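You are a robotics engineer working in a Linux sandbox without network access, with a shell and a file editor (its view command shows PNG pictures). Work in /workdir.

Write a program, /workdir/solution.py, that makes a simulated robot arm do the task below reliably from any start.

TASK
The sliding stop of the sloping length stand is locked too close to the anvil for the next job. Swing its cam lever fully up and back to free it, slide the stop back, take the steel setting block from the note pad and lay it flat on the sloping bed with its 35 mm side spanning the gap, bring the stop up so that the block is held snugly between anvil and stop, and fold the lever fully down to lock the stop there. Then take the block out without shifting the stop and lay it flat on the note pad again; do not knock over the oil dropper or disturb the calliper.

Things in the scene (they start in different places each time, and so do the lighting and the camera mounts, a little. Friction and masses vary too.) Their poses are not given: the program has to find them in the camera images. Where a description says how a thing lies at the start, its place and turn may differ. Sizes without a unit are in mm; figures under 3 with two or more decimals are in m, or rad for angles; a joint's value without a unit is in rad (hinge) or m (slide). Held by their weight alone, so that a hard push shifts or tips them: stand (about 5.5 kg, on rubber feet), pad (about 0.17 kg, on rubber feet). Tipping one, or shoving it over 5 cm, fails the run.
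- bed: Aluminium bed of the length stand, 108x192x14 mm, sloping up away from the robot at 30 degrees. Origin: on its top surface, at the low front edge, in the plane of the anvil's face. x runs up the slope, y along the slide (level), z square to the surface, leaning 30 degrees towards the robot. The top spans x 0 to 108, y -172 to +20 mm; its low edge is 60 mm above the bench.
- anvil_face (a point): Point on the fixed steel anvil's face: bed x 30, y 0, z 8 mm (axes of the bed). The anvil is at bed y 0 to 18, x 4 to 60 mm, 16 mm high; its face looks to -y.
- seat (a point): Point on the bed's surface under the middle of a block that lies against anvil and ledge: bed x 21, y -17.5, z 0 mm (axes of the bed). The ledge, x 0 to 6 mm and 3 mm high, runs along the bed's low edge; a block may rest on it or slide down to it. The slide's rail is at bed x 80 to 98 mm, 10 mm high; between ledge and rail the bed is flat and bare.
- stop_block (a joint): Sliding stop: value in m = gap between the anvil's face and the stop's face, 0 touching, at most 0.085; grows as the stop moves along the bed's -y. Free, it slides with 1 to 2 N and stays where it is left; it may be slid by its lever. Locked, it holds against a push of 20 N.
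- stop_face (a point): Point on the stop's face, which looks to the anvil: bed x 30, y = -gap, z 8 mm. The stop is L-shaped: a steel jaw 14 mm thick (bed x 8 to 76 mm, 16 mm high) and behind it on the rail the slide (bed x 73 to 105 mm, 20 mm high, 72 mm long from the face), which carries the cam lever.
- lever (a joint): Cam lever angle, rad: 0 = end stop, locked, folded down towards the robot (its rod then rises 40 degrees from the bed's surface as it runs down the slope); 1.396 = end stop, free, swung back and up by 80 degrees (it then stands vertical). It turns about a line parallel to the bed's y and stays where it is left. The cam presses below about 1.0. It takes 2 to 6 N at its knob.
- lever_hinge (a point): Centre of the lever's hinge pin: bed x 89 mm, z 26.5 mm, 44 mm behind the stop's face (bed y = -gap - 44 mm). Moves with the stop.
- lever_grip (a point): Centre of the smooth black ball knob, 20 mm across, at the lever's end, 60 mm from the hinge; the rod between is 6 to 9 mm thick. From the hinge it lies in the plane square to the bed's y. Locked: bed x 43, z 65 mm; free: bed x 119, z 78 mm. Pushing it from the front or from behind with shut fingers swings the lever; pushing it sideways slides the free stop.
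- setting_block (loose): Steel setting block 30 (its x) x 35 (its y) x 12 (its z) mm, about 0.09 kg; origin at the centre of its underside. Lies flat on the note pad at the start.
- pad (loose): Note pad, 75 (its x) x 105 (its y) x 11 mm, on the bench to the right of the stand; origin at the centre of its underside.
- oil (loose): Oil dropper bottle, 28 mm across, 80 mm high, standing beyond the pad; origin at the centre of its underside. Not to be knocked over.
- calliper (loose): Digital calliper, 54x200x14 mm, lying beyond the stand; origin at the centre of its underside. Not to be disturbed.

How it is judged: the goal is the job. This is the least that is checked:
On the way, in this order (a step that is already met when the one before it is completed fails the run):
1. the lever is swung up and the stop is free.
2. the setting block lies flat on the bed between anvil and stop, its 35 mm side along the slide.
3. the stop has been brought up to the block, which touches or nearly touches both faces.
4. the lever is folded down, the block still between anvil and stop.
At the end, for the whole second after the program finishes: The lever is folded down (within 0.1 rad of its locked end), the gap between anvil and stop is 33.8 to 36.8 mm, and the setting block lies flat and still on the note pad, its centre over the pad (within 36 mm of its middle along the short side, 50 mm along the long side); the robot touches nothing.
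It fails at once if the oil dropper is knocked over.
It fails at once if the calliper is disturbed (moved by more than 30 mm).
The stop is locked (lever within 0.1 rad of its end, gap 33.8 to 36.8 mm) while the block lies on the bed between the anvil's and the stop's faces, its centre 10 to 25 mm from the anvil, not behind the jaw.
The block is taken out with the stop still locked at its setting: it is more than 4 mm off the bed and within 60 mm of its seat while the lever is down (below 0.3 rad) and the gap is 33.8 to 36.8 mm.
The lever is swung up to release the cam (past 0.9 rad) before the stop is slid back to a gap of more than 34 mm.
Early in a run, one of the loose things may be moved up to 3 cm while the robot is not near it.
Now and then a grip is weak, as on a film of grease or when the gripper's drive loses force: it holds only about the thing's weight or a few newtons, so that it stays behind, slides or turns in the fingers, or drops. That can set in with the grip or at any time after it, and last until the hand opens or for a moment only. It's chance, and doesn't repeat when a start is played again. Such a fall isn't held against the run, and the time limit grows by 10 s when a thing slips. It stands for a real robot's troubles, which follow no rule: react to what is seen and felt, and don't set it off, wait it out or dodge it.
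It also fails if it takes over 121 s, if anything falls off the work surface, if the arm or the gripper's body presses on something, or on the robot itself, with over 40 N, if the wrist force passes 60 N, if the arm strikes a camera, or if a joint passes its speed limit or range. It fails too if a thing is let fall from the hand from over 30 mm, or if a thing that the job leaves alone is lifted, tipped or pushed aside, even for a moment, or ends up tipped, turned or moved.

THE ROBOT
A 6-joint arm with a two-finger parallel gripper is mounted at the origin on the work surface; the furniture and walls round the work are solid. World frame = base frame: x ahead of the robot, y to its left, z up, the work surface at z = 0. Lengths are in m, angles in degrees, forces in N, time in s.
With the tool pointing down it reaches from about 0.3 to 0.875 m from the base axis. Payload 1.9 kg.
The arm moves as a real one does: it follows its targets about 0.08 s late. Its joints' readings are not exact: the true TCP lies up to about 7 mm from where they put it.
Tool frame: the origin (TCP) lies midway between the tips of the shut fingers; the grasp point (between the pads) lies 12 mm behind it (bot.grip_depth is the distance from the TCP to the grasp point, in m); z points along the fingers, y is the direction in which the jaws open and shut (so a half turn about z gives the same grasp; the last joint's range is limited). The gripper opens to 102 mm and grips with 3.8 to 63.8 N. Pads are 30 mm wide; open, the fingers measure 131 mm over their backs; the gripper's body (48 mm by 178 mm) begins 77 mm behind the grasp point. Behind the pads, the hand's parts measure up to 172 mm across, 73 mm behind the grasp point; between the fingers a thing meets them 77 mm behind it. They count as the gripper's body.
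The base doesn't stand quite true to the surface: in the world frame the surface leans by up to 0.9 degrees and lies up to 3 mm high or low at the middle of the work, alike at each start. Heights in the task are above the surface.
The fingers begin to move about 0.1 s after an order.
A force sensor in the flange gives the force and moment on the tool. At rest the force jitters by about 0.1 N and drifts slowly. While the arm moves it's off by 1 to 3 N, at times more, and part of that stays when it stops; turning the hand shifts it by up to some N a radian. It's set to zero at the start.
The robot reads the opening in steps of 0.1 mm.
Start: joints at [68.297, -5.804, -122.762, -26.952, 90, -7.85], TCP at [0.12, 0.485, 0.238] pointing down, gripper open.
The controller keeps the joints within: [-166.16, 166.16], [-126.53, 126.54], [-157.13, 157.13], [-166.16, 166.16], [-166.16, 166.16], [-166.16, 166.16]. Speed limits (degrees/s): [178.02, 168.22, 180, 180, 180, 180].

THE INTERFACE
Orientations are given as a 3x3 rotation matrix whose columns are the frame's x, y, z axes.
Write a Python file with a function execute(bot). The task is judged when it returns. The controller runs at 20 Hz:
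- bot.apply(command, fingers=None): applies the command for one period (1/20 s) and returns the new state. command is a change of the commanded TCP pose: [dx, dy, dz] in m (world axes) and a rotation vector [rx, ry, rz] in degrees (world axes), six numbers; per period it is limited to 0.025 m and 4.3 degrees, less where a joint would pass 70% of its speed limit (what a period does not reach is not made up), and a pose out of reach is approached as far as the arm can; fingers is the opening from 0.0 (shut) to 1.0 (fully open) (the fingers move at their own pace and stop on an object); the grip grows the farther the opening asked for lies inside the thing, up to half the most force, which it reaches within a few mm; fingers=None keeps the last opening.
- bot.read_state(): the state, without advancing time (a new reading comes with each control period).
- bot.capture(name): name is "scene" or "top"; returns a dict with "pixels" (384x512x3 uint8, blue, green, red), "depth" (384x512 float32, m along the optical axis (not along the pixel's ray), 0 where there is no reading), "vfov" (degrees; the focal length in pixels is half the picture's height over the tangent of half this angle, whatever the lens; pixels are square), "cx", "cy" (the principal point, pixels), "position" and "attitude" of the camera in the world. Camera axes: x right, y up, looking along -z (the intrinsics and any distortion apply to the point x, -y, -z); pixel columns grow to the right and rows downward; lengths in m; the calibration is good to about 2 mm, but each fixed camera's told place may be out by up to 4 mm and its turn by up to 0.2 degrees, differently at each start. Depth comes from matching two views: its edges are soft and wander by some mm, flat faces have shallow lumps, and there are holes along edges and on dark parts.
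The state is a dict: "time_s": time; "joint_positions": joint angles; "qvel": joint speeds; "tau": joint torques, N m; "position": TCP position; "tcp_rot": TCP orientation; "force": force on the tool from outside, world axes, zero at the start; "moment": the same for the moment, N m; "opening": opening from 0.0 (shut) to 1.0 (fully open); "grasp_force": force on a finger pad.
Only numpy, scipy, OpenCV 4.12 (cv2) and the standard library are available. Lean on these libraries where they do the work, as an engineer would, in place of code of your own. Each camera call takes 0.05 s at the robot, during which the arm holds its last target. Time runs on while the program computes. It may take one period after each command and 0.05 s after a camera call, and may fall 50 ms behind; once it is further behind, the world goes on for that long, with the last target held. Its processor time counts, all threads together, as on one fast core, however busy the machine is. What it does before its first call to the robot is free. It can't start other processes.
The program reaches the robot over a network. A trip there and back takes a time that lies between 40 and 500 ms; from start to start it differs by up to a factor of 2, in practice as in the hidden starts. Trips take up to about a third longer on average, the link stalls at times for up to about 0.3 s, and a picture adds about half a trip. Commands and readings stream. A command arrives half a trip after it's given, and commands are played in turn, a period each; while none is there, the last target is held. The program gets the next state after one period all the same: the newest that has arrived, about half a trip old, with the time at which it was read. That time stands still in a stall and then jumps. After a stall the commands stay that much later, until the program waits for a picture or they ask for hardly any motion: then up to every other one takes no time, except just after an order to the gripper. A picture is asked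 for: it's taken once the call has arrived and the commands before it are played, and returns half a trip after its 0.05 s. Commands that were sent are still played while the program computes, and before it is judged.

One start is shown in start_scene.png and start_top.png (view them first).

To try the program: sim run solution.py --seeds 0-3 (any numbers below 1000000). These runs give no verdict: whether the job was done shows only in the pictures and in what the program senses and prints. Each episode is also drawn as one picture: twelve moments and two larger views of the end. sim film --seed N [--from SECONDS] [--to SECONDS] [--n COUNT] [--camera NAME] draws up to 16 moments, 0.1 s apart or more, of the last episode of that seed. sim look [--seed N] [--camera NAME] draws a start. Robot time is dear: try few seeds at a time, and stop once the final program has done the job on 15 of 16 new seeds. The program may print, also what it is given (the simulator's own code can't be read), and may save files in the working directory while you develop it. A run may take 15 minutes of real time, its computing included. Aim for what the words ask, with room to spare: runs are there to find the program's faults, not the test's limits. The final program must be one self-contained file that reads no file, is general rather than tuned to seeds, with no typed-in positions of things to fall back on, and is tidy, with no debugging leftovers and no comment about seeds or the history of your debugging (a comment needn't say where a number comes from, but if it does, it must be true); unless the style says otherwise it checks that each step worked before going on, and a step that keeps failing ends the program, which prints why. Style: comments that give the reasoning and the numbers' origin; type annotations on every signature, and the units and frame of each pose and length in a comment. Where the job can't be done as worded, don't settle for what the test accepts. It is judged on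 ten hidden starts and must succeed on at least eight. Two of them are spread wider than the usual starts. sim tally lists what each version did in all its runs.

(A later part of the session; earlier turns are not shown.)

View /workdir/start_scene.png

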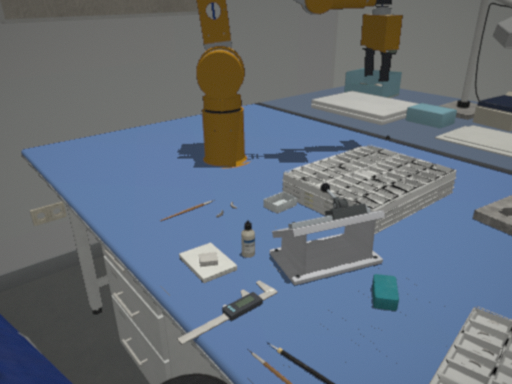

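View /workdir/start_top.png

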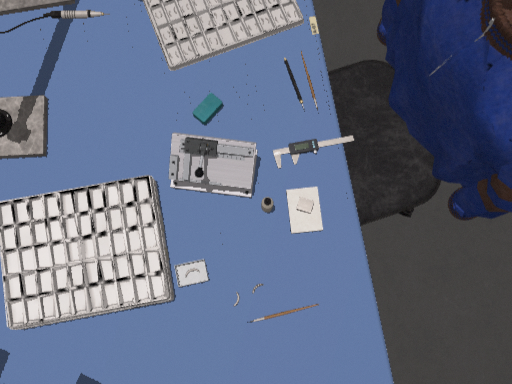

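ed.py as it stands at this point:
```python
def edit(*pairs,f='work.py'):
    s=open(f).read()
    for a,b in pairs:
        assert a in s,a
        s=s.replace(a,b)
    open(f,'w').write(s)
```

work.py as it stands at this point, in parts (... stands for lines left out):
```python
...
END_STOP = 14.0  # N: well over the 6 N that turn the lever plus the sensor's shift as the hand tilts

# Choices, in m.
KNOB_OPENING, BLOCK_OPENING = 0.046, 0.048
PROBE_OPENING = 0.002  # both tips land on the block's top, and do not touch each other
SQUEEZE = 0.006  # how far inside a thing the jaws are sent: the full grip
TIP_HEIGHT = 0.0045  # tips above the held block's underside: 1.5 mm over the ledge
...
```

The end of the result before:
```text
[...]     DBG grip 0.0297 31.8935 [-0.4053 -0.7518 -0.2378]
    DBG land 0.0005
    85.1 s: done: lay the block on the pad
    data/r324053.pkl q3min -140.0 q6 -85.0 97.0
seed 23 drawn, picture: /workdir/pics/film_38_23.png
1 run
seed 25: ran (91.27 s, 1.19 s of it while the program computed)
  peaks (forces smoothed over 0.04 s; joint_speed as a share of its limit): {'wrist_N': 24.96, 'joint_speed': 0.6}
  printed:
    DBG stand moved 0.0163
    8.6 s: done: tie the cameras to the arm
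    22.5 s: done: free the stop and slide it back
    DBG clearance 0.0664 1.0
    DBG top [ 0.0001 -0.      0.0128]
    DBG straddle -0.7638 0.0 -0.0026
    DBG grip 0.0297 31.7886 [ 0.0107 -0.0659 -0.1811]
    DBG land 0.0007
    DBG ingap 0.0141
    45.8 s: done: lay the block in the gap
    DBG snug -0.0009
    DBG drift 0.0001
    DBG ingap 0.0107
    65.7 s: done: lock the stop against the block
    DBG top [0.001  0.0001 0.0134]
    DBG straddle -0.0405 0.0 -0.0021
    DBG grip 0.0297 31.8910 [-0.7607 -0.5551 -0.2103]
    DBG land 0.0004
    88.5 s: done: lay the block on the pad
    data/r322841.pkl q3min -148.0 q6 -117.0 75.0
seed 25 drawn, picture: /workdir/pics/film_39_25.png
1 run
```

```bash
cd /workdir; python3 - <<'E'
from ed import edit
edit(("KNOB_OPENING, BLOCK_OPENING = 0.046, 0.048\n","KNOB_OPENING, BLOCK_OPENING = 0.046, 0.048  # 13 and 9 mm to spare either side\nWIDE_OPENING = 0.076  # for a block that is not where expected; still short of the slide's rail\n"))
E
grep -v DBG work.py > solution.py; cat solution.py; awk 'length>100{print FILENAME": "FNR}' solution.py
```

```bash
cd /workdir; sleep 1; sed -n 300,660p solution.py
```

```text
"""Set the length stand's sliding stop with the setting block, then put the block back.

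The cameras place things to about 1 cm in the arm's own coordinates, but the 30 mm fingers
must enter a 35 mm gap. So the fingertips are first shown to both cameras, which ties sight
to the arm, and every contact is then made by touch. Each step is checked by a fresh look.

Units: m, s, N and rad unless a comment says otherwise. Frames:
  world  the arm's base frame, as the arm's own readings give it;
  bench  the world frame levelled so that the work surface is z = 0 (all vision is done in it);
  bed    the task's bed frame: x up the slope, y along the slide, z out of the surface.
"""
from __future__ import annotations

import copy
import itertools
from typing import Any, Callable, NamedTuple, Optional, Sequence

import cv2
import numpy as np
from scipy.interpolate import interp1d
from scipy.signal import convolve
from scipy.spatial.transform import Rotation, Slerp

Array = np.ndarray
X, Y, Z = np.eye(3)

# From the task's description; lengths in m, bed frame.
SLOPE = np.radians(30)
BED_LOW, BED_HIGH = np.array([0.0, -0.172, -0.014]), np.array([0.108, 0.020, 0.0])
BED_EDGE_HEIGHT = 0.060  # the bed's origin above the bench
SEAT = np.array([0.021, -0.0175, 0.0])
HINGE_X, HINGE_Z, HINGE_BEHIND_FACE = 0.089, 0.0265, 0.044
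LEVER_LENGTH, KNOB_RADIUS = 0.060, 0.010
LEVER_RISE, LEVER_FREE = np.radians(40), 1.396  # rad: locked rod above the bed; full swing
# Sizes in m, each in the thing's own frame.
BLOCK = np.array([0.030, 0.035, 0.012])
PAD = np.array([0.075, 0.105, 0.011])
CAM_OPEN = 1.0  # rad: above this the stop is free
LEVER_TOLERANCE = 0.08  # rad: the task allows 0.1; a lever at its locked end is seen at up to 0.05

# The robot.
PERIOD = 0.05  # s
MAX_OPENING = 0.102  # m
FINGERTIPS = np.array([0.030, 0.018, 0.020])  # m, tool frame: the shut tips, as seen in pictures
DOWN = np.diag([1.0, -1.0, -1.0])  # tool axes pointing down a frame's z, jaws along its y
LAG = 0.5  # s from a command until its effect is read (0.45 measured)
STIFFNESS = 16000.0  # N/m, measured by pressing on the bed
FAST, CARRY, SLOW, GENTLE = 0.42, 0.2, 0.06, 0.018  # m/s
CREEP = 0.0028  # m/s: times LAG and STIFFNESS, a touch peaks at about 20 N
KNOB_CREEP = 0.005  # m/s: pushing through the pinched knob is about half as stiff
TILT_RATE = 0.45  # rad/s: tilting the hand turns the folded arm's wrist up to three times as fast
TURN_RATE = 1.2  # rad/s: 80% of what a period allows
SWING_RATE = 0.55  # rad/s, the lever's mean rate
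TOUCH = 3.0  # N: well over the 1 N by which the sensor wanders in slow motion
FIRM_GRIP = 16.0  # N: half of the 32 N that a full grip gives
SNUG = 6.0  # N: well over the 2 N that slide the free stop
END_STOP = 14.0  # N: well over the 6 N that turn the lever plus the sensor's shift as the hand tilts

# Choices, in m.
KNOB_OPENING, BLOCK_OPENING = 0.046, 0.048  # 13 and 9 mm to spare either side
WIDE_OPENING = 0.076  # for a block that is not where expected; still short of the slide's rail
PROBE_OPENING = 0.002  # both tips land on the block's top, and do not touch each other
SQUEEZE = 0.006  # how far inside a thing the jaws are sent: the full grip
TIP_HEIGHT = 0.0045  # tips above the held block's underside: 1.5 mm over the ledge
HOVER = 0.004  # where touch takes over: covers the error of sight, or a block that has slid
GAP_SIGHT = 0.004  # twice the largest error seen in the cameras' reading of the gap
OPEN_GAP = 0.053  # room either side of the block as it goes in
CLEAR_HEIGHT = 0.235  # above the bench; the upright knob reaches 0.197
CARRY_HEIGHT = 0.12  # above the bench; the oil dropper is 0.08 high
LANE_X, LANE_Y = -0.055, -0.235  # stand frame: the block travels in front of and right of the stand
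LOOKOUT = np.array([0.0, 0.15, CLEAR_HEIGHT])  # stand frame: the hand hides nothing from here

PLAIN_WEIGHT = 0.3  # of edges across a plain face, against those round it
MIN_OUTLINE_SCORE = 0.4  # about half of what the knob and the fingertips score at the least
ATTEMPTS = 4
LAST_LOOK = 115.0  # s: a look takes up to 5 s of the 121 allowed


class JobFailed(Exception):
    """The job cannot go on; the message says why."""


class StepFailed(JobFailed):
    """A step went wrong in a way that another try may put right."""


class Pose(NamedTuple):
    """A frame within a parent frame: its origin (m) and its axes as columns."""

    pos: Array
    rot: Array

    def at(self, local: Sequence[float] | Array) -> Array:
        """Points (m) of this frame, in the parent frame."""
        return np.asarray(local) @ self.rot.T + self.pos

    def local(self, points: Array) -> Array:
        """Points (m) of the parent frame, in this frame."""
        return (points - self.pos) @ self.rot

    def carry(self, child: Pose) -> Pose:
        """A pose given in this frame, in the parent frame."""
        return Pose(self.at(child.pos), self.rot @ child.rot)

    def shifted(self, shift: Array) -> Pose:
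        """The pose moved by shift (m, parent frame)."""
        return Pose(self.pos + shift, self.rot)


def turn(vector: Array) -> Array:
    """Rotation matrix of a rotation vector (rad)."""
    return Rotation.from_rotvec(vector).as_matrix()


def turn_between(start: Array, end: Array) -> Array:
    """Rotation vector (rad, parent axes) that takes one orientation to another."""
    return Rotation.from_matrix(end @ start.T).as_rotvec()


def heading(vector: Array) -> float:
    """Direction (rad) of a vector about z."""
    return float(np.arctan2(vector[1], vector[0]))


def norm(vector: Array) -> float:
    """Length of a vector."""
    return float(np.linalg.norm(vector))


def knob_at(gap: float, angle: float) -> Array:
    """Centre of the knob (m, bed frame) for a gap (m) and a lever angle (rad)."""
    rise = LEVER_RISE + angle
    return np.array([HINGE_X - LEVER_LENGTH * np.cos(rise), -gap - HINGE_BEHIND_FACE,
                     HINGE_Z + LEVER_LENGTH * np.sin(rise)])


# ---------------------------------------------------------------------------- vision

class Camera:
    """A fixed camera with its latest picture, registered to the bench frame."""

    def __init__(self, shot: dict[str, Any]) -> None:
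        self.focal = shot["depth"].shape[0] / 2 / np.tan(np.radians(shot["vfov"]) / 2)  # pixels
        self.centre = np.array([shot["cx"], shot["cy"]])
        rows, cols = np.indices(shot["depth"].shape)
        self.rays = np.dstack([(cols - shot["cx"]) / self.focal, (shot["cy"] - rows) / self.focal,
                               -np.ones(rows.shape)])
        # Camera pose (m): world frame as told, bench frame after level().
        self.pose = Pose(np.array(shot["position"]), np.array(shot["attitude"]))
        self.update(shot)

    def update(self, shot: dict[str, Any]) -> None:
        """Take in a new picture and its colour structure tensor (xx, xy, yy)."""
        self.pixels = shot["pixels"].astype(np.float32)
        self.depth = shot["depth"]
        gx = cv2.Scharr(self.pixels, -1, 1, 0, scale=1 / 32)
        gy = cv2.Scharr(self.pixels, -1, 0, 1, scale=1 / 32)
        mean = np.full((1, 3), 1 / 3)
        self.tensor = cv2.merge([cv2.transform(g, mean) for g in (gx * gx, gx * gy, gy * gy)])

    def shifted(self, shift: Array) -> Camera:
        """The same picture, taken to be from a place moved by shift (m, bench frame)."""
        other = copy.copy(self)
        other.pose = self.pose.shifted(shift)
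        return other

    def by_hue(self) -> Camera:
        """The same view showing only how far from blue things are, in which shadows vanish."""
        other = copy.copy(self)
        redness = np.clip(self.pixels[..., 2] / (self.pixels[..., 0] + 1), 0.6, 0.95)
        other.update({"pixels": cv2.merge([255 * redness] * 3), "depth": self.depth})
        return other

    def cloud(self) -> Array:
        """The point (m, bench frame) of every pixel; holes are put 1 m under the bench."""
        points = self.pose.at((self.rays * self.depth[..., None]).reshape(-1, 3))
        points[self.depth.ravel() <= 0, 2] = -1.0
        return points.reshape(self.rays.shape)

    def project(self, points: Array) -> Array:
        """Pixel (column, row) of points (m, bench frame)."""
        local = self.pose.local(points)
        return self.centre + self.focal * local[..., :2] / local[..., 2:] * [-1, 1]

    def on_level(self, mask: Array, height: float) -> Array:
        """Where the masked pixels' rays meet a level (m, bench frame)."""
        rays = self.rays[mask] @ self.pose.rot.T
        return self.pose.pos + rays * (height - self.pose.pos[2]) / rays[:, 2:]

    def level(self, middle: Array) -> Array:
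        """Make the surface round middle (m, world) z = 0; return its lean as a rotation vector."""
        points = self.cloud()[::2, ::2].reshape(-1, 3) - middle
        points = points[np.hypot(points[:, 0], points[:, 1]) < 0.35]
        basis = np.c_[points[:, :2], np.ones(len(points))]
        plane = np.zeros(3)
        for band in (0.025, 0.012, 0.008, 0.007):  # m; narrows to twice the depth noise
            near = np.abs(points[:, 2] - basis @ plane) < band
            plane = np.linalg.lstsq(basis[near], points[near, 2], rcond=None)[0]
        lean = np.array([plane[1], -plane[0], 0.0])
        surface = Pose(middle + plane[2] * Z, turn(lean))
        self.pose = Pose(surface.local(self.pose.pos) + middle, surface.rot.T @ self.pose.rot)
        return lean

    def pale(self) -> Array:
        """Mask of white, grey and steel things: the bench has far less red than blue."""
        blue, red = self.pixels[..., 0], self.pixels[..., 2]
        return (red > 0.82 * blue) & (red > 70)


def sample(image: Array, pixels: Array) -> Array:
    """Bilinear look-up of an (n, m, 2) array of pixel positions."""
    return cv2.remap(image, pixels.astype(np.float32), None, cv2.INTER_LINEAR)


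def blobs(mask: Array, opening: int, least: int) -> list[Array]:
    """The mask's parts of at least `least` pixels, less whatever is thinner than `opening`."""
    kernel = np.ones((opening, opening), np.uint8)
    clean = cv2.morphologyEx(mask.astype(np.uint8), cv2.MORPH_OPEN, kernel)
    count, labels, stats, _ = cv2.connectedComponentsWithStats(clean, connectivity=4)
    return [labels == k for k in range(1, count) if stats[k, cv2.CC_STAT_AREA] >= least]


def rectangle(points: Array) -> tuple[Pose, Array]:
    """Smallest rectangle round points: pose (bench frame, z = 0, x the short side), sides (m)."""
    centre, sides, degrees = cv2.minAreaRect(points[:, :2].astype(np.float32))
    yaw = np.radians(degrees + (90 if sides[0] > sides[1] else 0))
    return Pose(np.array([*centre, 0.0]), turn(yaw * Z)), np.sort(sides)


class Box(NamedTuple):
    """A box to look for, by its corners (m, own frame)."""

    low: Array
    high: Array
    far_outline: bool = False  # match only its silhouette, less the edge at its low x
    plain_top: bool = False  # no edges should cross its top face


# At the bed's near edge the ledge, the base plate and shadows lie too close together to be told apart.
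BED_BOX = Box(BED_LOW + 0.01 * X, BED_HIGH, far_outline=True)
PAD_BOX = Box(PAD * [-0.5, -0.5, 0.0], PAD * [0.5, 0.5, 1.0])
BLOCK_BOX = Box(BLOCK * [-0.5, -0.5, 0.0], BLOCK * [0.5, 0.5, 1.0], plain_top=True)


def visible_edges(box: Box, eye: Array) -> tuple[Array, Array]:
    """Points 3 mm apart on a box's edges seen from eye, and their directions (m, box frame)."""
    low, high = box.low, box.high
    facing = (eye < low, eye > high)
    points, directions = [], []
    for axis, i, j in itertools.product(range(3), (0, 1), (0, 1)):
        first, second = (axis + 1) % 3, (axis + 2) % 3
        faces = int(facing[i][first]) + int(facing[j][second])
        near = (first, i) == (0, 0) or (second, j) == (0, 0)
        if (faces == 1 and not near) if box.far_outline else faces > 0:
            along = np.arange(low[axis] + 0.0015, high[axis], 0.003)
            edge = np.empty((len(along), 3))
            edge[:, axis], edge[:, first], edge[:, second] = along, box[i][first], box[j][second]
            points.append(edge)
            directions += [axis] * len(along)
    return np.vstack(points), np.eye(3)[directions]


def edge_scores(camera: Camera, box: Box, pose: Pose, shifts: Array) -> Array:
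    """How well the picture's edges match a box at pose plus each shift (m, bench frame)."""
    points, directions = visible_edges(box, pose.local(camera.pose.pos))
    pixels = camera.project(pose.at(points))
    tangent = camera.project(pose.at(points + 0.003 * directions)) - pixels
    length = np.linalg.norm(tangent, axis=1)
    tx, ty = tangent.T / length
    moves = camera.project(pose.pos + shifts) - camera.project(pose.pos)
    tensor = sample(camera.tensor, pixels + moves[:, None])
    across = np.einsum("spk,kp->sp", tensor, np.float32([ty * ty, -2 * tx * ty, tx * tx]))
    # The root of the gradient, so that a whole faint outline outweighs a bit of a strong one.
    scores = np.sqrt(np.sqrt(np.maximum(across, 0))) @ length / length.sum()
    if box.plain_top:  # keeps the fit off the box's shadow, which has the same outline
        x, y = box.high[:2] - 0.005
        face = np.mgrid[-x:x:7j, -y:y:8j, 0:0:1j].reshape(3, -1).T + box.high[2] * Z
        tensor = sample(camera.tensor, camera.project(pose.at(face)) + moves[:, None])
        scores -= PLAIN_WEIGHT * (tensor[..., 0] + tensor[..., 2]).mean(axis=1) ** 0.25
    return scores


def fit_box(cameras: Sequence[Camera], box: Box, guess: Pose, reach: float,
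            swing: float, ground: Array = np.eye(3)) -> tuple[Pose, float]:
    """Best pose (bench frame) and score of a box within reach (m) and swing (rad) of guess.

    The box slides in the xy plane of the axes `ground` and turns about their z.
    """
    # The first grid is just finer than a pixel (2 mm) at the box's corners; the second refines it.
    step = 0.0015
    turn_step = 2 * step / norm(box.high - box.low)
    best, best_score = guess, -np.inf
    for _ in range(2):
        ticks = step * np.arange(-round(reach / step), round(reach / step) + 1)
        shifts = np.array(list(itertools.product(ticks, ticks))) @ ground[:, :2].T
        start, count = best, round(swing / turn_step)
        for angle in turn_step * np.arange(-count, count + 1):
            pose = Pose(start.pos, turn(angle * ground[:, 2]) @ start.rot)
            scores = np.mean([edge_scores(camera, box, pose, shifts) for camera in cameras], axis=0)
            if scores.max() > best_score:
                best, best_score = pose.shifted(shifts[scores.argmax()]), float(scores.max())
        reach, swing, step, turn_step = step, turn_step, step / 5, turn_step / 5
    return best, best_score


def refit(camera: Camera, box: Box, last: Pose) -> Pose:
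    """Pose (bench frame) of a box that may have been moved 3 cm from its last one."""
    return fit_box([camera], box, fit_box([camera], box, last, 0.036, 0.0)[0], 0.009, 0.25)[0]


def find_bed(top: Camera) -> Pose:
< truncated lines 312-788 >
... # it is left to the cameras to say that the lever got there.
        arm.feel(onward, 0.008, END_STOP, KNOB_CREEP)
        self.check_knob()
        self.angle = goal

    def open_stop(self) -> None:
        """Swing the lever fully up and slide the stop back."""
        self.grip_knob()
        self.swing(LEVER_FREE)
        self.arm.nudge(self.slope.rot[:, 1] * (self.gap - OPEN_GAP))
        self.arm.jaws(KNOB_OPENING)

    def stop_is_open(self) -> bool:
        """Whether the lever was last seen fully up and the gap wide enough for the block."""
        return self.angle > LEVER_FREE - LEVER_TOLERANCE and self.gap > OPEN_GAP - 0.005

    def bring_up_stop(self) -> None:
        """Slide the free stop by its held knob until the block is felt against the anvil."""
        arm, across = self.arm, self.slope.rot[:, 1]
        self.snug_at = None
        arm.move((arm.target.shifted(across * (self.gap - BLOCK[1] - GAP_SIGHT)), GENTLE))
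        arm.settle()
        contact = arm.feel(across, 2 * GAP_SIGHT + 0.002, SNUG, KNOB_CREEP)
        if contact is None:
            raise StepFailed("the stop did not meet the block")
        excess = knob_at(BLOCK[1], 0.0)[1] - self.slope.local(contact.pos)[1]
        if abs(excess) > GAP_SIGHT:
            raise StepFailed(f"the stop met something {excess * 1000:.1f} mm from its setting")
        self.snug_at = contact.pos

    def lock_stop(self) -> None:
        """Bring the stop up to the block and fold the lever fully down."""
        if not self.block_in_gap():
            raise StepFailed("the block is not in the gap")
        arm, across = self.arm, self.slope.rot[:, 1]
        self.grip_knob()
        if self.angle > CAM_OPEN or not self.gap_is_set():
            if self.angle < CAM_OPEN + 0.15:  # an earlier try left the cam pressing, or nearly
                self.swing(LEVER_FREE)
            self.bring_up_stop()
        self.swing(0.0, TOUCH)
        arm.centre(across, arm.settle())
        locked_at = arm.pose.pos
        arm.jaws(KNOB_OPENING)
        if (self.snug_at - locked_at) @ across > 0.0016:  # m; the task allows 1.8 mm of play
            self.snug_at = None
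            raise StepFailed("the stop backed off the block as it was locked")
        # The block now fixes the knob's y, which places the gap better than the cameras can.
        error = self.slope.local(locked_at)[1] - knob_at(BLOCK[1], 0.0)[1]
        self.bench = self.bench.shifted(across * error)

    def gap_is_set(self) -> bool:
        """Whether the stop was felt against the block and is still seen there."""
        return self.snug_at is not None and abs(self.gap - BLOCK[1]) < GAP_SIGHT

    def stop_is_locked(self) -> bool:
        """Whether the lever was last seen fully down with the gap set."""
        return self.angle < LEVER_TOLERANCE and self.gap_is_set()

    # ---- the block

    def tall_things(self) -> Array:
        """Points (m, world frame) on the stand, the oil dropper and other tall things."""
        cloud = self.top.cloud()
        # Soft depth edges put false points round the arm, so its surroundings are left out.
        arm = cv2.dilate((cloud[..., 2] > CLEAR_HEIGHT).astype(np.uint8), np.ones((21, 21))) > 0
        seen = cloud[(cloud[..., 2] > 0.045) & (cloud[..., 2] < 0.09) & ~arm]
        return np.vstack([self.bench.at(seen), self.slope.at(stand_points(self.gap, self.angle))])

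    def low_things(self) -> Array:
        """Points (m, world frame) on what lies flat beside a fallen block: base plate, pad, tins."""
        if self.block_on_pad():
            return np.empty((0, 3))
        low = self.tidy.pale() & (np.abs(self.tidy.cloud()[..., 2]) < 0.045)
        return self.bench.at(self.tidy.on_level(low, BLOCK[2]))

    def choose_grip(self, block: Pose) -> tuple[Array, float]:
        """Hand orientation (block's axes) and opening (m) for a block (world frame).

        Upright across the 30 mm side is wanted; the others are for a block too near something.
        """
        if self.block_in_gap():
            return turn(-np.pi / 2 * Z) @ DOWN, BLOCK_OPENING
        tall, low, options = self.tall_things(), self.low_things(), []
        for lean, side in itertools.product((0.0, 0.35, -0.35), (0, 1)):  # rad; the block's axis
            yaw = np.pi / 2 * (1 - side)
            if (block.rot @ turn(yaw * Z))[:, 0] @ self.stand.rot[:, 0] < 0:
                yaw += np.pi  # the same grip, with the last joint nearer mid-range
            grip = turn(yaw * Z) @ turn(lean * Y) @ DOWN
            opening = BLOCK_OPENING if self.block_on_pad() else BLOCK[side] + 0.010
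            hand = block.carry(Pose((TIP_HEIGHT + tip_drop(grip)) * Z, grip))
            if hand_clearance(hand, opening, tall) > 0.005:
                room = hand_clearance(hand, opening, low)
                if room > 0.001:
                    return grip, opening
                options.append((room, grip, opening))
        if not options:
            raise StepFailed("the block lies where the hand has no room to grip it")
        return max(options, key=lambda option: option[0])[1:]  # the tips will feel their way

    def touch_top(self, block: Pose, grip: Array) -> tuple[Pose, float]:
        """Touch the top of a block (world frame) with the hand turned by grip (block's axes).

        Returns the hand's pose (world frame) and how much higher than expected it is (m).
        """
        arm, up = self.arm, block.rot[:, 2]
        expected = block.carry(Pose((BLOCK[2] + tip_drop(grip)) * Z, grip))
        if self.block_in_gap():
            # Start above the anvil. Aim 1 mm up the slope: the block can give only that way.
            height, asides = HOVER + 0.003, (0.002, -0.002, 0.0)
            hover = expected.shifted(block.rot @ [0.001, 0.0, height])
            lane, gate, above = self.way_in(hover)
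            legs = self.over_to(Pose(gate.pos, lane.rot))[:-1] + [(gate, CARRY), (above, SLOW)]
        else:
            # A fallen block may lean on whatever lies within its half diagonal.
            leans = (np.linalg.norm((self.low_things() - block.pos)[:, :2], axis=1) < 0.023).any()
            height, asides = HOVER + (BLOCK[2] if leans else 0.0), ()
            hover = expected.shifted(height * up)
            legs = self.over_to(hover.shifted(0.025 * up))
        arm.arrive(*legs, (hover, SLOW), width=PROBE_OPENING)
        top = arm.feel(-up, height + 0.008)
        for aside in asides:
            if top is None or (top.pos - expected.pos) @ up < 0.0025:
                break
            # The tips are on the anvil or the jaw, 4 mm higher than the block: try beside it.
            lifted = top.shifted((hover.pos - top.pos) @ up * up)
            arm.arrive((lifted, GENTLE), (hover.shifted(aside * block.rot[:, 1]), GENTLE))
            top = arm.feel(-up, height + 0.008)
        if top is None:
            raise StepFailed("the block's top was not felt")
        return Pose(top.pos, hover.rot), float((top.pos - expected.pos) @ up)

    def straddle(self, top: Pose, up: Array, opening: float) -> bool:
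        """Open (m) over the touched top (world frame), and tell whether the tips get past it."""
        arm = self.arm
        # The tips must be off the block before they open, or they drag it along. Friction in the
        # joints swallows the first millimetre of the lift.
        arm.move((top.shifted(0.003 * up), GENTLE))
        arm.jaws(opening)
        arm.move((top.shifted(-0.0015 * up), GENTLE))  # if blocked, STIFFNESS makes this 24 N
        force = arm.settle() @ up
        return force < TOUCH and arm.state["grasp_force"] < 0.2

    def pick(self) -> Pose:
        """Grip the block and lift it clear; return the hand's pose in the block's frame (m)."""
        if self.block is None:
            raise StepFailed("the block is not to be seen")
        arm, block = self.arm, self.bench.carry(self.block)
        up = block.rot[:, 2]
        grip, opening = self.choose_grip(block)
        top, surprise = self.touch_top(block, grip)
        if not self.straddle(top, up, opening):
            roomy = self.block_in_gap() or hand_clearance(top, WIDE_OPENING, self.tall_things()) > 0
            if not (roomy and self.straddle(top, up, WIDE_OPENING)):
                raise StepFailed("the fingers do not get past the block's top")
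        flat = abs(surprise) < 0.0025
        bottom = top.shifted((TIP_HEIGHT - BLOCK[2]) * up)
        if flat and (self.block_in_gap() or self.block_on_pad()):
            arm.move((bottom, GENTLE))
        else:  # feel() runs on for CREEP * LAG past its reach
            arm.feel(-up, (arm.target.pos - bottom.pos) @ up - CREEP * LAG)
        # A block that did not lie flat may hang lower in the hand.
        tip_height = TIP_HEIGHT + tip_drop(grip) + (0.0 if flat else BLOCK[2] / 2)
        arm.grip(BLOCK[0])
        across = int(np.argmin(np.abs(BLOCK[:2] - arm.width)))
        if abs(BLOCK[across] - arm.width) > 0.002:
            raise StepFailed(f"the fingers closed to {arm.width * 1000:.1f} mm, not on the block")
        if abs(grip[across, 1]) < 0.5:  # the opening tells the sides apart better than sight does
            grip = turn(np.pi / 2 * Z) @ grip
        lifted = self.way_in(arm.target)[-1] if self.block_in_gap() else arm.target.shifted(0.015 * up)
        arm.move((lifted, SLOW))
        arm.settle()
        self.check_held()
        return Pose(tip_height * Z, grip)

    def check_held(self) -> None:
        """Fail unless the block is keeping the fingers apart."""
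        if self.arm.width < BLOCK[0] - 0.002:
            raise StepFailed("the block slipped from the fingers")

    def aim(self, place: Pose, grip: Pose) -> Pose:
        """Hand pose that lays the held block at place (world frame), with the least turning."""
        hands = [place.carry(Pose(grip.pos, turn(yaw * Z) @ grip.rot)) for yaw in (0.0, np.pi)]
        return min(hands, key=lambda hand: norm(turn_between(self.arm.target.rot, hand.rot)))

    def set_down(self, hand: Pose, up: Array) -> None:
        """From HOVER above a hand pose, lower the block along -up until it lands, and let go."""
        self.check_held()
        contact = self.arm.feel(-up, HOVER + BLOCK[2])
        self.check_held()
        if contact is None:
            raise StepFailed("the block did not land")
        self.arm.jaws(self.arm.width + 0.012)

    def lay_on_pad(self, grip: Pose, legs: Sequence[tuple[Pose, float]] = ()) -> None:
        """Carry the block, first along legs, to the pad's middle and lay it flat."""
        # With its 30 mm side along the stand's x, the hand's long body lies beside the stand.
        place = Pose(self.pad.at(PAD[2] * Z), self.bench.rot.T @ self.stand.rot)  # bench frame
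        hand = self.aim(self.bench.carry(place), grip)
        up = self.stand.rot[:, 2]
        start = legs[-1][0] if legs else self.arm.target
        self.arm.arrive(*legs, *self.round_corner(start, hand), (hand.shifted(0.03 * up), CARRY),
                        (hand.shifted(HOVER * up), SLOW))
        self.set_down(hand, up)
        self.block = place

    def insert_block(self) -> None:
        """Lay the block in the open gap, just above the ledge and clear of both faces."""
        grip = self.pick()
        if not fits_gap(grip):
            self.lay_on_pad(grip)
            self.arm.nudge(BLOCK[2] * Z)
            grip = self.pick()
        if not fits_gap(grip):
            self.lay_on_pad(grip)
            raise StepFailed("the block could not be gripped across its 30 mm side")
        self.top.update(self.bot.capture("top"))
        self.follow_stand()
        place = self.slope.carry(Pose(np.array([SEAT[0] + 0.003, SEAT[1] - 0.007, 0.0]), np.eye(3)))
        hand, up = self.aim(place, grip), place.rot[:, 2]
        lane, gate, above = self.way_in(hand)
        self.arm.arrive(*self.round_corner(self.arm.target, lane), (gate, CARRY / 2), (above, SLOW))
        self.check_held()
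        self.arm.arrive((hand.shifted(HOVER * up), SLOW))
        self.set_down(hand, up)

    def return_block(self) -> None:
        """Take the block out of the gap, or from where it fell, and lay it on the pad."""
        grip = self.pick()
        legs = []
        if self.block_in_gap():
            lane, gate, _ = self.way_in(self.arm.target)
            legs = [(gate, SLOW), (lane, CARRY / 2)]
        self.lay_on_pad(grip, legs)

    # ---- sequence

    def way_out(self) -> list[tuple[Pose, float]]:
        """Let go of anything held, and give the legs that back the fingers out."""
        arm = self.arm
        if arm.state["grasp_force"] > 0 and arm.width > KNOB_RADIUS:
            arm.jaws(arm.width + 0.012)
        if self.slope.local(arm.target.pos)[2] < 0.04 and arm.target.rot[:, 2] @ self.slope.rot[:, 2] < -0.995:
            _, gate, above = self.way_in(arm.target)
            return [(above, SLOW), (gate, SLOW)]
        return [(arm.target.shifted(0.01 * Z), SLOW)]

    def achieve(self, aim: str, action: Callable[[], None], done: Callable[[], bool],
                look_until: float = np.inf) -> None:
        """Do action and look, until done holds; give up after ATTEMPTS tries.

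        Later than look_until (s), an action that passed its own checks by touch is not looked at.
        """
        for _ in range(ATTEMPTS):
            trouble = "the cameras do not show it done"
            try:
                action()
                if self.arm.state["time_s"] > look_until:
                    self.arm.move((self.arm.target.shifted(0.04 * Z), CARRY / 2))
                    print(f"Done, by touch alone as time is short: {aim}")
                    return
            except StepFailed as failure:
                trouble = str(failure)
            self.survey()
            if done():
                print(f"{self.arm.state['time_s']:.1f} s: done: {aim}")
                return
            print(f"{self.arm.state['time_s']:.1f} s: not yet: {aim}: {trouble}")
        raise JobFailed(f"could not {aim}: {trouble}")

    def run(self) -> None:
        """The whole job."""
        self.achieve("tie the cameras to the arm", self.calibrate, lambda: self.calibrated)
        self.achieve("free the stop and slide it back", self.open_stop, self.stop_is_open)
        self.achieve("lay the block in the gap", self.insert_block, self.block_in_gap)
        self.achieve("lock the stop against the block", self.lock_stop, self.stop_is_locked)
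        self.achieve("lay the block on the pad", self.return_block, self.block_on_pad, LAST_LOOK)
        if not self.stop_is_locked():
            raise JobFailed("the stop is no longer seen locked at its setting")


def execute(bot: Any) -> None:
    """Do the job, or print why it had to stop."""
    try:
        Job(bot).run()
    except JobFailed as failure:
        print(f"Stopped: {failure}")
solution.py: 57
solution.py: 239
solution.py: 377
solution.py: 535
solution.py: 691
solution.py: 773
solution.py: 858
solution.py: 957
solution.py: 1030
```

```text
            if scores.max() > best_score:
                best, best_score = pose.shifted(shifts[scores.argmax()]), float(scores.max())
        reach, swing, step, turn_step = step, turn_step, step / 5, turn_step / 5
    return best, best_score


def refit(camera: Camera, box: Box, last: Pose) -> Pose:
    """Pose (bench frame) of a box that may have been moved 3 cm from its last one."""
    return fit_box([camera], box, fit_box([camera], box, last, 0.036, 0.0)[0], 0.009, 0.25)[0]


def find_bed(top: Camera) -> Pose:
    """Pose of the bed (bench frame): the raised thing of its size that slopes like it."""
    cloud = top.cloud()
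    outline = (BED_HIGH - BED_LOW)[:2] * [np.cos(SLOPE), 1]
    for mask in blobs((cloud[..., 2] > 0.045) & (cloud[..., 2] < 0.2), 3, 2500):
        points = cloud[mask]
        area, sides = rectangle(points)
        basis = np.c_[points[:, :2], np.ones(len(points))]
        rise = np.linalg.lstsq(basis, points[:, 2], rcond=None)[0][:2] @ area.rot[:2, 0]
        if np.abs(sides - outline).max() < 0.03 and abs(rise) > np.tan(SLOPE) / 2:
            level = Pose(area.pos, turn(heading(area.rot[:, 0] * rise) * Z))
            origin = level.at([-outline[0] / 2, -(BED_LOW[1] + BED_HIGH[1]) / 2, BED_EDGE_HEIGHT])
            guess = Pose(origin, level.rot @ turn(-SLOPE * Y))
            return refit(top.by_hue(), BED_BOX, guess)
    raise StepFailed("the length stand is not to be seen")


def find_pad(top: Camera) -> Pose:
    """Pose of the note pad (bench frame): the low, pale rectangle of its size."""
    height = top.cloud()[..., 2]
    for mask in blobs(top.pale(), 7, 900):
        guess, sides = rectangle(top.on_level(mask, PAD[2]))
        if np.abs(sides - PAD[:2]).max() < 0.012 and abs(np.median(height[mask]) - PAD[2]) < 0.012:
            return refit(top, PAD_BOX, guess)
    raise StepFailed("the note pad is not to be seen")


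def find_block_on_pad(top: Camera, side: Camera, pad: Pose) -> Optional[Pose]:
    """Pose of the block (bench frame) if it is on the pad: found by depth, fitted by its edges.

    From above the steel can look just like the paper; the side camera sees its dark flanks.
    """
    side = side.shifted(pad.pos - fit_box([side], PAD_BOX, pad, 0.018, 0.0)[0].pos)
    x, y = PAD[:2] / 2
    spots = pad.at(np.mgrid[-x:x:26j, -y:y:36j, 0:0:1j].reshape(3, -1).T + PAD[2] * Z)
    rise, weight = np.zeros(len(spots)), np.zeros(len(spots))
    for camera in (top, side):
        height = camera.cloud()[..., 2].astype(np.float32)
        height -= np.median(sample(height, camera.project(spots)[None]))
        valid = (np.abs(height) < 2 * BLOCK[2]).astype(np.float32)  # not a hole or the dropper
        tops = camera.project(spots + BLOCK[2] * Z)[None]
        rise += sample(cv2.GaussianBlur(height * valid, (0, 0), 2.5), tops)[0]
        weight += sample(cv2.GaussianBlur(valid, (0, 0), 2.5), tops)[0]
    rise /= np.maximum(weight, 1.0)
    if rise.max() < BLOCK[2] / 2:
        return None
    guess = Pose(spots[rise.argmax()], pad.rot)
    return fit_box([top, side], BLOCK_BOX, guess, 0.0135, np.pi / 2)[0]


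def find_block_in_gap(top: Camera, bed: Pose, gap: float) -> Optional[Pose]:
    """Pose of the block (bench frame) if something as high as it lies in a gap (m) at the ledge.

    Edges tell nothing here, as the empty gap has the same outline; ledge and faces place it.
    """
    points = bed.local(top.cloud().reshape(-1, 3))
    middle = np.array([SEAT[0], -gap / 2, 0.0])
    heights = points[(np.abs(points - middle) < [0.009, 0.007, 0.04]).all(axis=1), 2]
    if len(heights) == 0 or np.median(heights) < BLOCK[2] / 2:
        return None
    lodged = max(np.median(heights) - BLOCK[2] - 0.003, 0.0)  # m; depth is good to 3 mm
    return Pose(bed.at(SEAT + lodged * Z), bed.rot)


def find_fallen_block(top: Camera, before: Camera, pad: Pose) -> Optional[Pose]:
    """Pose (bench frame) of the pale thing on the bench that an earlier picture does not show."""
    fresh = top.pale() & (np.abs(top.pixels - before.pixels).max(axis=2) > 20)  # noise is about 1 level
    fresh &= np.abs(top.cloud()[..., 2]) < 0.045
    spots = pad.local(top.on_level(fresh, PAD[2]))
    fresh[fresh] = (np.abs(spots[:, :2]) > PAD[:2] / 2).any(axis=1)
    masks = blobs(fresh, 4, 50)  # the whole block covers about 200 pixels
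    if not masks:
        return None
    guess, sides = rectangle(top.on_level(max(masks, key=np.count_nonzero), BLOCK[2]))
    if sides[0] < 1.25 * BLOCK[2]:
        raise JobFailed("the block has fallen and stands on its edge or is half hidden")
    return fit_box([top, top.by_hue()], BLOCK_BOX, guess, 0.012, np.pi / 2)[0]


def outline_scores(camera: Camera, pixels: Array, normals: Array) -> Array:
    """How well each row of outline pixels, with its outward normals, bounds a black thing."""
    light = camera.pixels.max(axis=2)
    outside, inside, deep = (sample(light, pixels + k * normals) for k in (0.75, -0.75, -2.0))
    return np.sqrt(np.maximum(outside - inside, 0) / (deep + 10)).mean(axis=1)


def knob_outlines(camera: Camera, centres: Array) -> tuple[Array, Array]:
    """Outline pixels and their normals for a knob at each of centres (m, bench frame)."""
    angles = np.linspace(0, 2 * np.pi, 24, endpoint=False)
    normals = np.c_[np.cos(angles), np.sin(angles)]
    radii = camera.focal * KNOB_RADIUS / -camera.pose.local(centres)[:, 2]
    return camera.project(centres)[:, None] + radii[:, None, None] * normals, normals


def fingertip_outline(camera: Camera, hand: Pose) -> tuple[Array, Array]:
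    """Outline pixels and their normals for the shut fingertips of a hand (bench frame)."""
    corners = np.array(list(itertools.product((-0.5, 0.5), (-0.5, 0.5), (-1, 0)))) * FINGERTIPS
    pixels = camera.project(hand.at(corners))
    hull = cv2.convexHull(pixels.astype(np.float32), returnPoints=False).ravel()
    points, normals = [], []
    for i, j in zip(hull, np.roll(hull, -1)):
        if corners[i, 2] == 0 or corners[j, 2] == 0:  # at the other end the fingers go on
            side = pixels[j] - pixels[i]
            for share in np.arange(0.5, norm(side), 0.5) / norm(side):
                points.append(pixels[i] + share * side)
                normals.append(np.array([side[1], -side[0]]) / norm(side))
    return np.array(points), np.array(normals)


def sighting(camera: Camera, point: Array, outline: tuple[Array, Array], name: str) -> Array:
    """Shift across the view (m, bench frame) from point to where its black outline is seen."""
    shift = np.zeros(2)
    for ticks in (np.arange(-9, 9.1, 0.5), np.arange(-0.5, 0.51, 0.1)):  # pixels; 9 is about 18 mm
        shifts = shift + np.array(list(itertools.product(ticks, ticks)))
        scores = outline_scores(camera, outline[0] + shifts[:, None], outline[1])
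        shift = shifts[scores.argmax()]
    if scores.max() < MIN_OUTLINE_SCORE:
        raise StepFailed(f"{name} cannot be made out")
    return camera.pose.rot[:, :2] @ (shift * [-1, 1]) * camera.pose.local(point)[2] / camera.focal


def find_lever(cameras: Sequence[Camera], bed: Pose, angles: Array) -> tuple[float, float]:
    """Gap (m) and lever angle (rad, one of angles) that put the knob where it is seen."""
    states = list(itertools.product(np.arange(0, 0.086, 0.0005), angles))
    centres = bed.at([knob_at(*state) for state in states])
    scores = np.mean([outline_scores(c, *knob_outlines(c, centres)) for c in cameras], axis=0)
    if scores.max() < MIN_OUTLINE_SCORE:
        raise StepFailed("the lever's knob cannot be made out")
    return states[scores.argmax()]


def stand_points(gap: float, angle: float) -> Array:
    """Points (m, bed frame) over the tops of the stand's parts, for a gap (m) and angle (rad)."""
    x, y, z = knob_at(gap, angle)
    tops = [(0.0, 0.108, -0.172, 0.020, 0.003),  # x from, x to, y from, y to, z: bed with ledge
            (0.080, 0.098, -0.172, 0.020, 0.010),  # rail
            (0.004, 0.060, 0.0, 0.018, 0.016),  # anvil
            (0.008, 0.076, -gap - 0.014, -gap, 0.016),  # jaw
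            (0.073, 0.105, -gap - 0.072, -gap, 0.036),  # slide with cam
            (x - KNOB_RADIUS, x + KNOB_RADIUS, y - KNOB_RADIUS, y + KNOB_RADIUS, z + KNOB_RADIUS)]
    return np.vstack([np.mgrid[x0:x1:15j, y0:y1:25j, top:top:1j].reshape(3, -1).T
                      for x0, x1, y0, y1, top in tops])


# ---------------------------------------------------------------------------- motion

def hand_clearance(hand: Pose, opening: float, obstacles: Array) -> float:
    """Least distance (m) from a hand with an opening (m) to points (m) in its parent frame."""
    local = hand.local(obstacles)
    local[:, :2] = np.abs(local[:, :2])
    # Half sizes in x and y, and the foremost z (m, tool frame), of the tips, fingers and body.
    parts = ([0.015, opening / 2 + 0.009, 0.0], [0.015, opening / 2 + 0.0145, -0.02],
             [0.024, 0.089, -0.085])
    return min(float((local - part).max(axis=1).min(initial=1.0)) for part in parts)


def tip_drop(rot: Array) -> float:
    """How far (m) the fingertips' corner reaches below the TCP of a leaning hand."""
    return abs(rot[2, 0]) * FINGERTIPS[0] / 2


def fits_gap(grip: Pose) -> bool:
    """Whether a hand pose in the block's frame is upright and across the 30 mm side."""
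    return abs(grip.rot[0, 1] * grip.rot[2, 2]) > 0.99


class Arm:
    """Motion and touch over the delayed link. Poses are of the TCP, in m, world frame."""

    def __init__(self, bot: Any) -> None:
        self.bot = bot
        self.state = bot.read_state()
        self.target = self.pose
        self.bias = np.zeros(3)  # N, world axes: the sensor's reading with nothing touched

    @property
    def pose(self) -> Pose:
        """The latest measured pose."""
        return Pose(np.array(self.state["position"]), np.array(self.state["tcp_rot"]))

    @property
    def force(self) -> Array:
        """Force on the hand (N, world axes) since it last came to rest in free space."""
        return self.state["force"] - self.bias

    @property
    def width(self) -> float:
        """Measured opening (m)."""
        return self.state["opening"] * MAX_OPENING

    def step(self, target: Pose, width: Optional[float] = None) -> None:
        """Command a pose, and an opening (m) if given, for one period."""
        change = np.r_[target.pos - self.target.pos,
                       np.degrees(turn_between(self.target.rot, target.rot))]
        self.state = self.bot.apply(change, None if width is None else width / MAX_OPENING)
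        self.target = target

    def settle(self) -> Array:
        """Wait until the readings show every command played out; return the mean force (N)."""
        sent = self.state["time_s"]
        seen = [self.state]
        while seen[-1]["time_s"] < sent + 3 * LAG:
            self.step(self.target)
            if self.state["time_s"] > seen[-1]["time_s"]:  # a stalled link repeats its reading
                seen.append(self.state)
            recent = [np.r_[s["position"], s["opening"] * MAX_OPENING] for s in seen[-3:]]
            if seen[-1]["time_s"] > sent + LAG and np.ptp(recent, axis=0).max() < 0.00025:
                break
        return np.mean([s["force"] for s in seen[-3:]], axis=0) - self.bias

    def jaws(self, width: float) -> Array:
        """Order an opening (m) and wait for it; return the force (N, world axes) after it."""
        self.step(self.target, width)
        self.step(self.target)  # the fingers start later than the arm does
        return self.settle()

    def move(self, *legs: tuple[Pose, float], width: Optional[float] = None) -> None:
        """Pass through (pose, speed in m/s) legs with rounded corners, ordering an opening (m)."""
        poses, times = [self.target], [0.0]
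        for pose, speed in legs:
            spin = turn_between(poses[-1].rot, pose.rot)
            times.append(times[-1] + max(norm(pose.pos - poses[-1].pos) / speed, PERIOD,
                                         norm(spin) / TURN_RATE, norm(spin[:2]) / TILT_RATE))
            poses.append(pose)
        # Smoothing the increments eases each start, corner and stop, after which the arm would ring.
        ticks = np.minimum(np.arange(0, times[-1] + PERIOD, PERIOD), times[-1])
        places = interp1d(times, [pose.pos for pose in poses], axis=0)(ticks)
        turns = Slerp(times, Rotation.from_matrix([pose.rot for pose in poses]))(ticks)
        quaternions = turns.as_quat()
        flips = np.sign(np.sum(quaternions[1:] * quaternions[:-1], axis=1))
        quaternions[1:] *= np.cumprod(flips)[:, None]
        path = np.c_[places, quaternions]
        window = np.hanning(13 if max(speed for _, speed in legs) > SLOW else 7)[1:-1, None]
        for row in path[0] + np.cumsum(convolve(np.diff(path, axis=0), window / window.sum()), 0):
            self.step(Pose(row[:3], Rotation.from_quat(row[3:]).as_matrix()), width)
            width = None

    def rest(self) -> None:
        """Come to rest in free space; zero the force and adopt the measured pose as the target."""
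        self.bias = self.bias + self.settle()
        self.target = self.pose

    def arrive(self, *legs: tuple[Pose, float], width: Optional[float] = None) -> None:
        """Move to rest at a pose in free space, making up what the controller left out."""
        # Braking carries the arm some mm past its target, so the last 6 mm are taken very slowly.
        goal, speed = legs[-1]
        back = (legs[-2][0] if len(legs) > 1 else self.target).pos - goal.pos
        legs = (*legs[:-1], (goal.shifted(back * 0.006 / max(norm(back), 0.006)), speed),
                (goal, GENTLE))
        for tolerance in (0.002, 0.002, 0.005):  # m
            self.move(*legs, width=width)
            self.rest()
            if (norm(goal.pos - self.pose.pos) < tolerance
                    and norm(turn_between(goal.rot, self.pose.rot)) < 0.02):
                return
            legs = ((goal, GENTLE),)
        raise JobFailed(f"the arm cannot reach {goal.pos.round(3)}")

    def nudge(self, shift: Array) -> None:
        """Move the target slowly by shift (m, world frame)."""
        self.move((self.target.shifted(shift), SLOW))

    def feel(self, direction: Array, reach: float, force: float = TOUCH,
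             speed: float = CREEP) -> Optional[Pose]:
        """From rest, creep at speed (m/s) up to reach (m) along direction, until resisted by
        force (N). Returns the pose of the contact, or None.
        """
        start, origin = self.target, self.pose.pos
        advance, read_at = 0.0, -1.0
        while advance < reach + speed * LAG:
            if -self.force @ direction > force:
                contact = self.pose
                # Take back what was commanded while the reading was on its way.
                self.step(start.shifted((contact.pos - origin) @ direction * direction))
                return contact
            if self.state["time_s"] > read_at:  # never advance blind while the link stalls
                advance, read_at = advance + speed * PERIOD, self.state["time_s"]
            self.step(start.shifted(advance * direction))
        return None

    def grip(self, size: float) -> None:
        """Close on a thing of a size (m) and centre on it; take a new hold if the grip is weak."""
        force = self.jaws(size - SQUEEZE)
        if self.width > size - SQUEEZE / 2 and self.state["grasp_force"] < FIRM_GRIP:
            print(f"The grip is only {self.state['grasp_force']:.0f} N: taking a new hold")
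            self.jaws(self.width + 0.006)
            force = self.jaws(size - SQUEEZE)
        self.centre(self.target.rot[:, 1], force)

    def centre(self, axis: Array, force: Array) -> None:
        """Give way along axis, starting from force (N), until the hand no longer pushes."""
        for _ in range(4):
            if abs(force @ axis) < TOUCH:
                return
            self.nudge(axis * (force @ axis) / STIFFNESS)
            force = self.settle()


# ---------------------------------------------------------------------------- the job

class Job:
    """The task as steps, each of which is checked by a fresh look at the bench."""

    def __init__(self, bot: Any) -> None:
        self.bot, self.arm = bot, Arm(bot)
        self.top, self.side = Camera(bot.capture("top")), Camera(bot.capture("scene"))
        axis = self.top.pose.rot[:, 2]
        middle = self.top.pose.pos - axis * self.top.pose.pos[2] / axis[2]  # m, world
        lean = turn((self.top.level(middle) + self.side.level(middle)) / 2)
        self.bench = Pose(middle - lean @ middle, lean)  # the bench frame in the world frame
        self.tidy = copy.copy(self.top)  # the latest top view without a block on the bench
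        # What was last seen: poses in the bench frame, the gap in m, the lever's angle in rad.
        self.bed, self.pad = find_bed(self.top), find_pad(self.top)
        self.gap, self.angle = 0.0, 0.0
        self.side_shift = np.zeros(3)  # m, bench frame: see side_at_stand
        self.block: Optional[Pose] = None
        self.calibrated = False
        self.snug_at: Optional[Array] = None  # m, world: the TCP when the stop met the block

    # ---- places (world frame)

    @property
    def stand(self) -> Pose:
        """Stand frame: on the bench under the bed's origin, with the bed's y, and z up."""
        return self.bench.carry(Pose(self.bed.pos * [1, 1, 0], self.bed.rot @ turn(SLOPE * Y)))

    @property
    def slope(self) -> Pose:
        """The bed frame."""
        return self.bench.carry(self.bed)

    def aloft(self, pose: Pose, height: float) -> Pose:
        """The pose moved to a height (m) above the bench."""
        return pose.shifted(self.bench.rot[:, 2] * (height - self.bench.local(pose.pos)[2]))

    def over_to(self, goal: Pose, start: Optional[Pose] = None) -> list[tuple[Pose, float]]:
        """Legs up, over everything and down to goal, in an arc that keeps off the arm's base."""
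        start, end = (self.aloft(pose, CLEAR_HEIGHT) for pose in (start or self.arm.target, goal))
        sweep, spin = heading(end.pos) - heading(start.pos), turn_between(start.rot, end.rot)
        unswept = turn(-sweep * Z) @ end.pos
        arc = [Pose(turn(t * sweep * Z) @ (start.pos + t * (unswept - start.pos)),
                    turn(t * spin) @ start.rot) for t in np.linspace(0, 1, 7)]
        return [(pose, FAST) for pose in arc] + [(goal, CARRY)]

    def way_in(self, hand: Pose) -> list[Pose]:
        """Poses from upright in front of the stand to just above a hand pose on the bed.

        The hand tilts only over the bed: nearer the base the elbow cannot fold enough for it.
        """
        x, y = SEAT[0], self.slope.local(hand.pos)[1]
```

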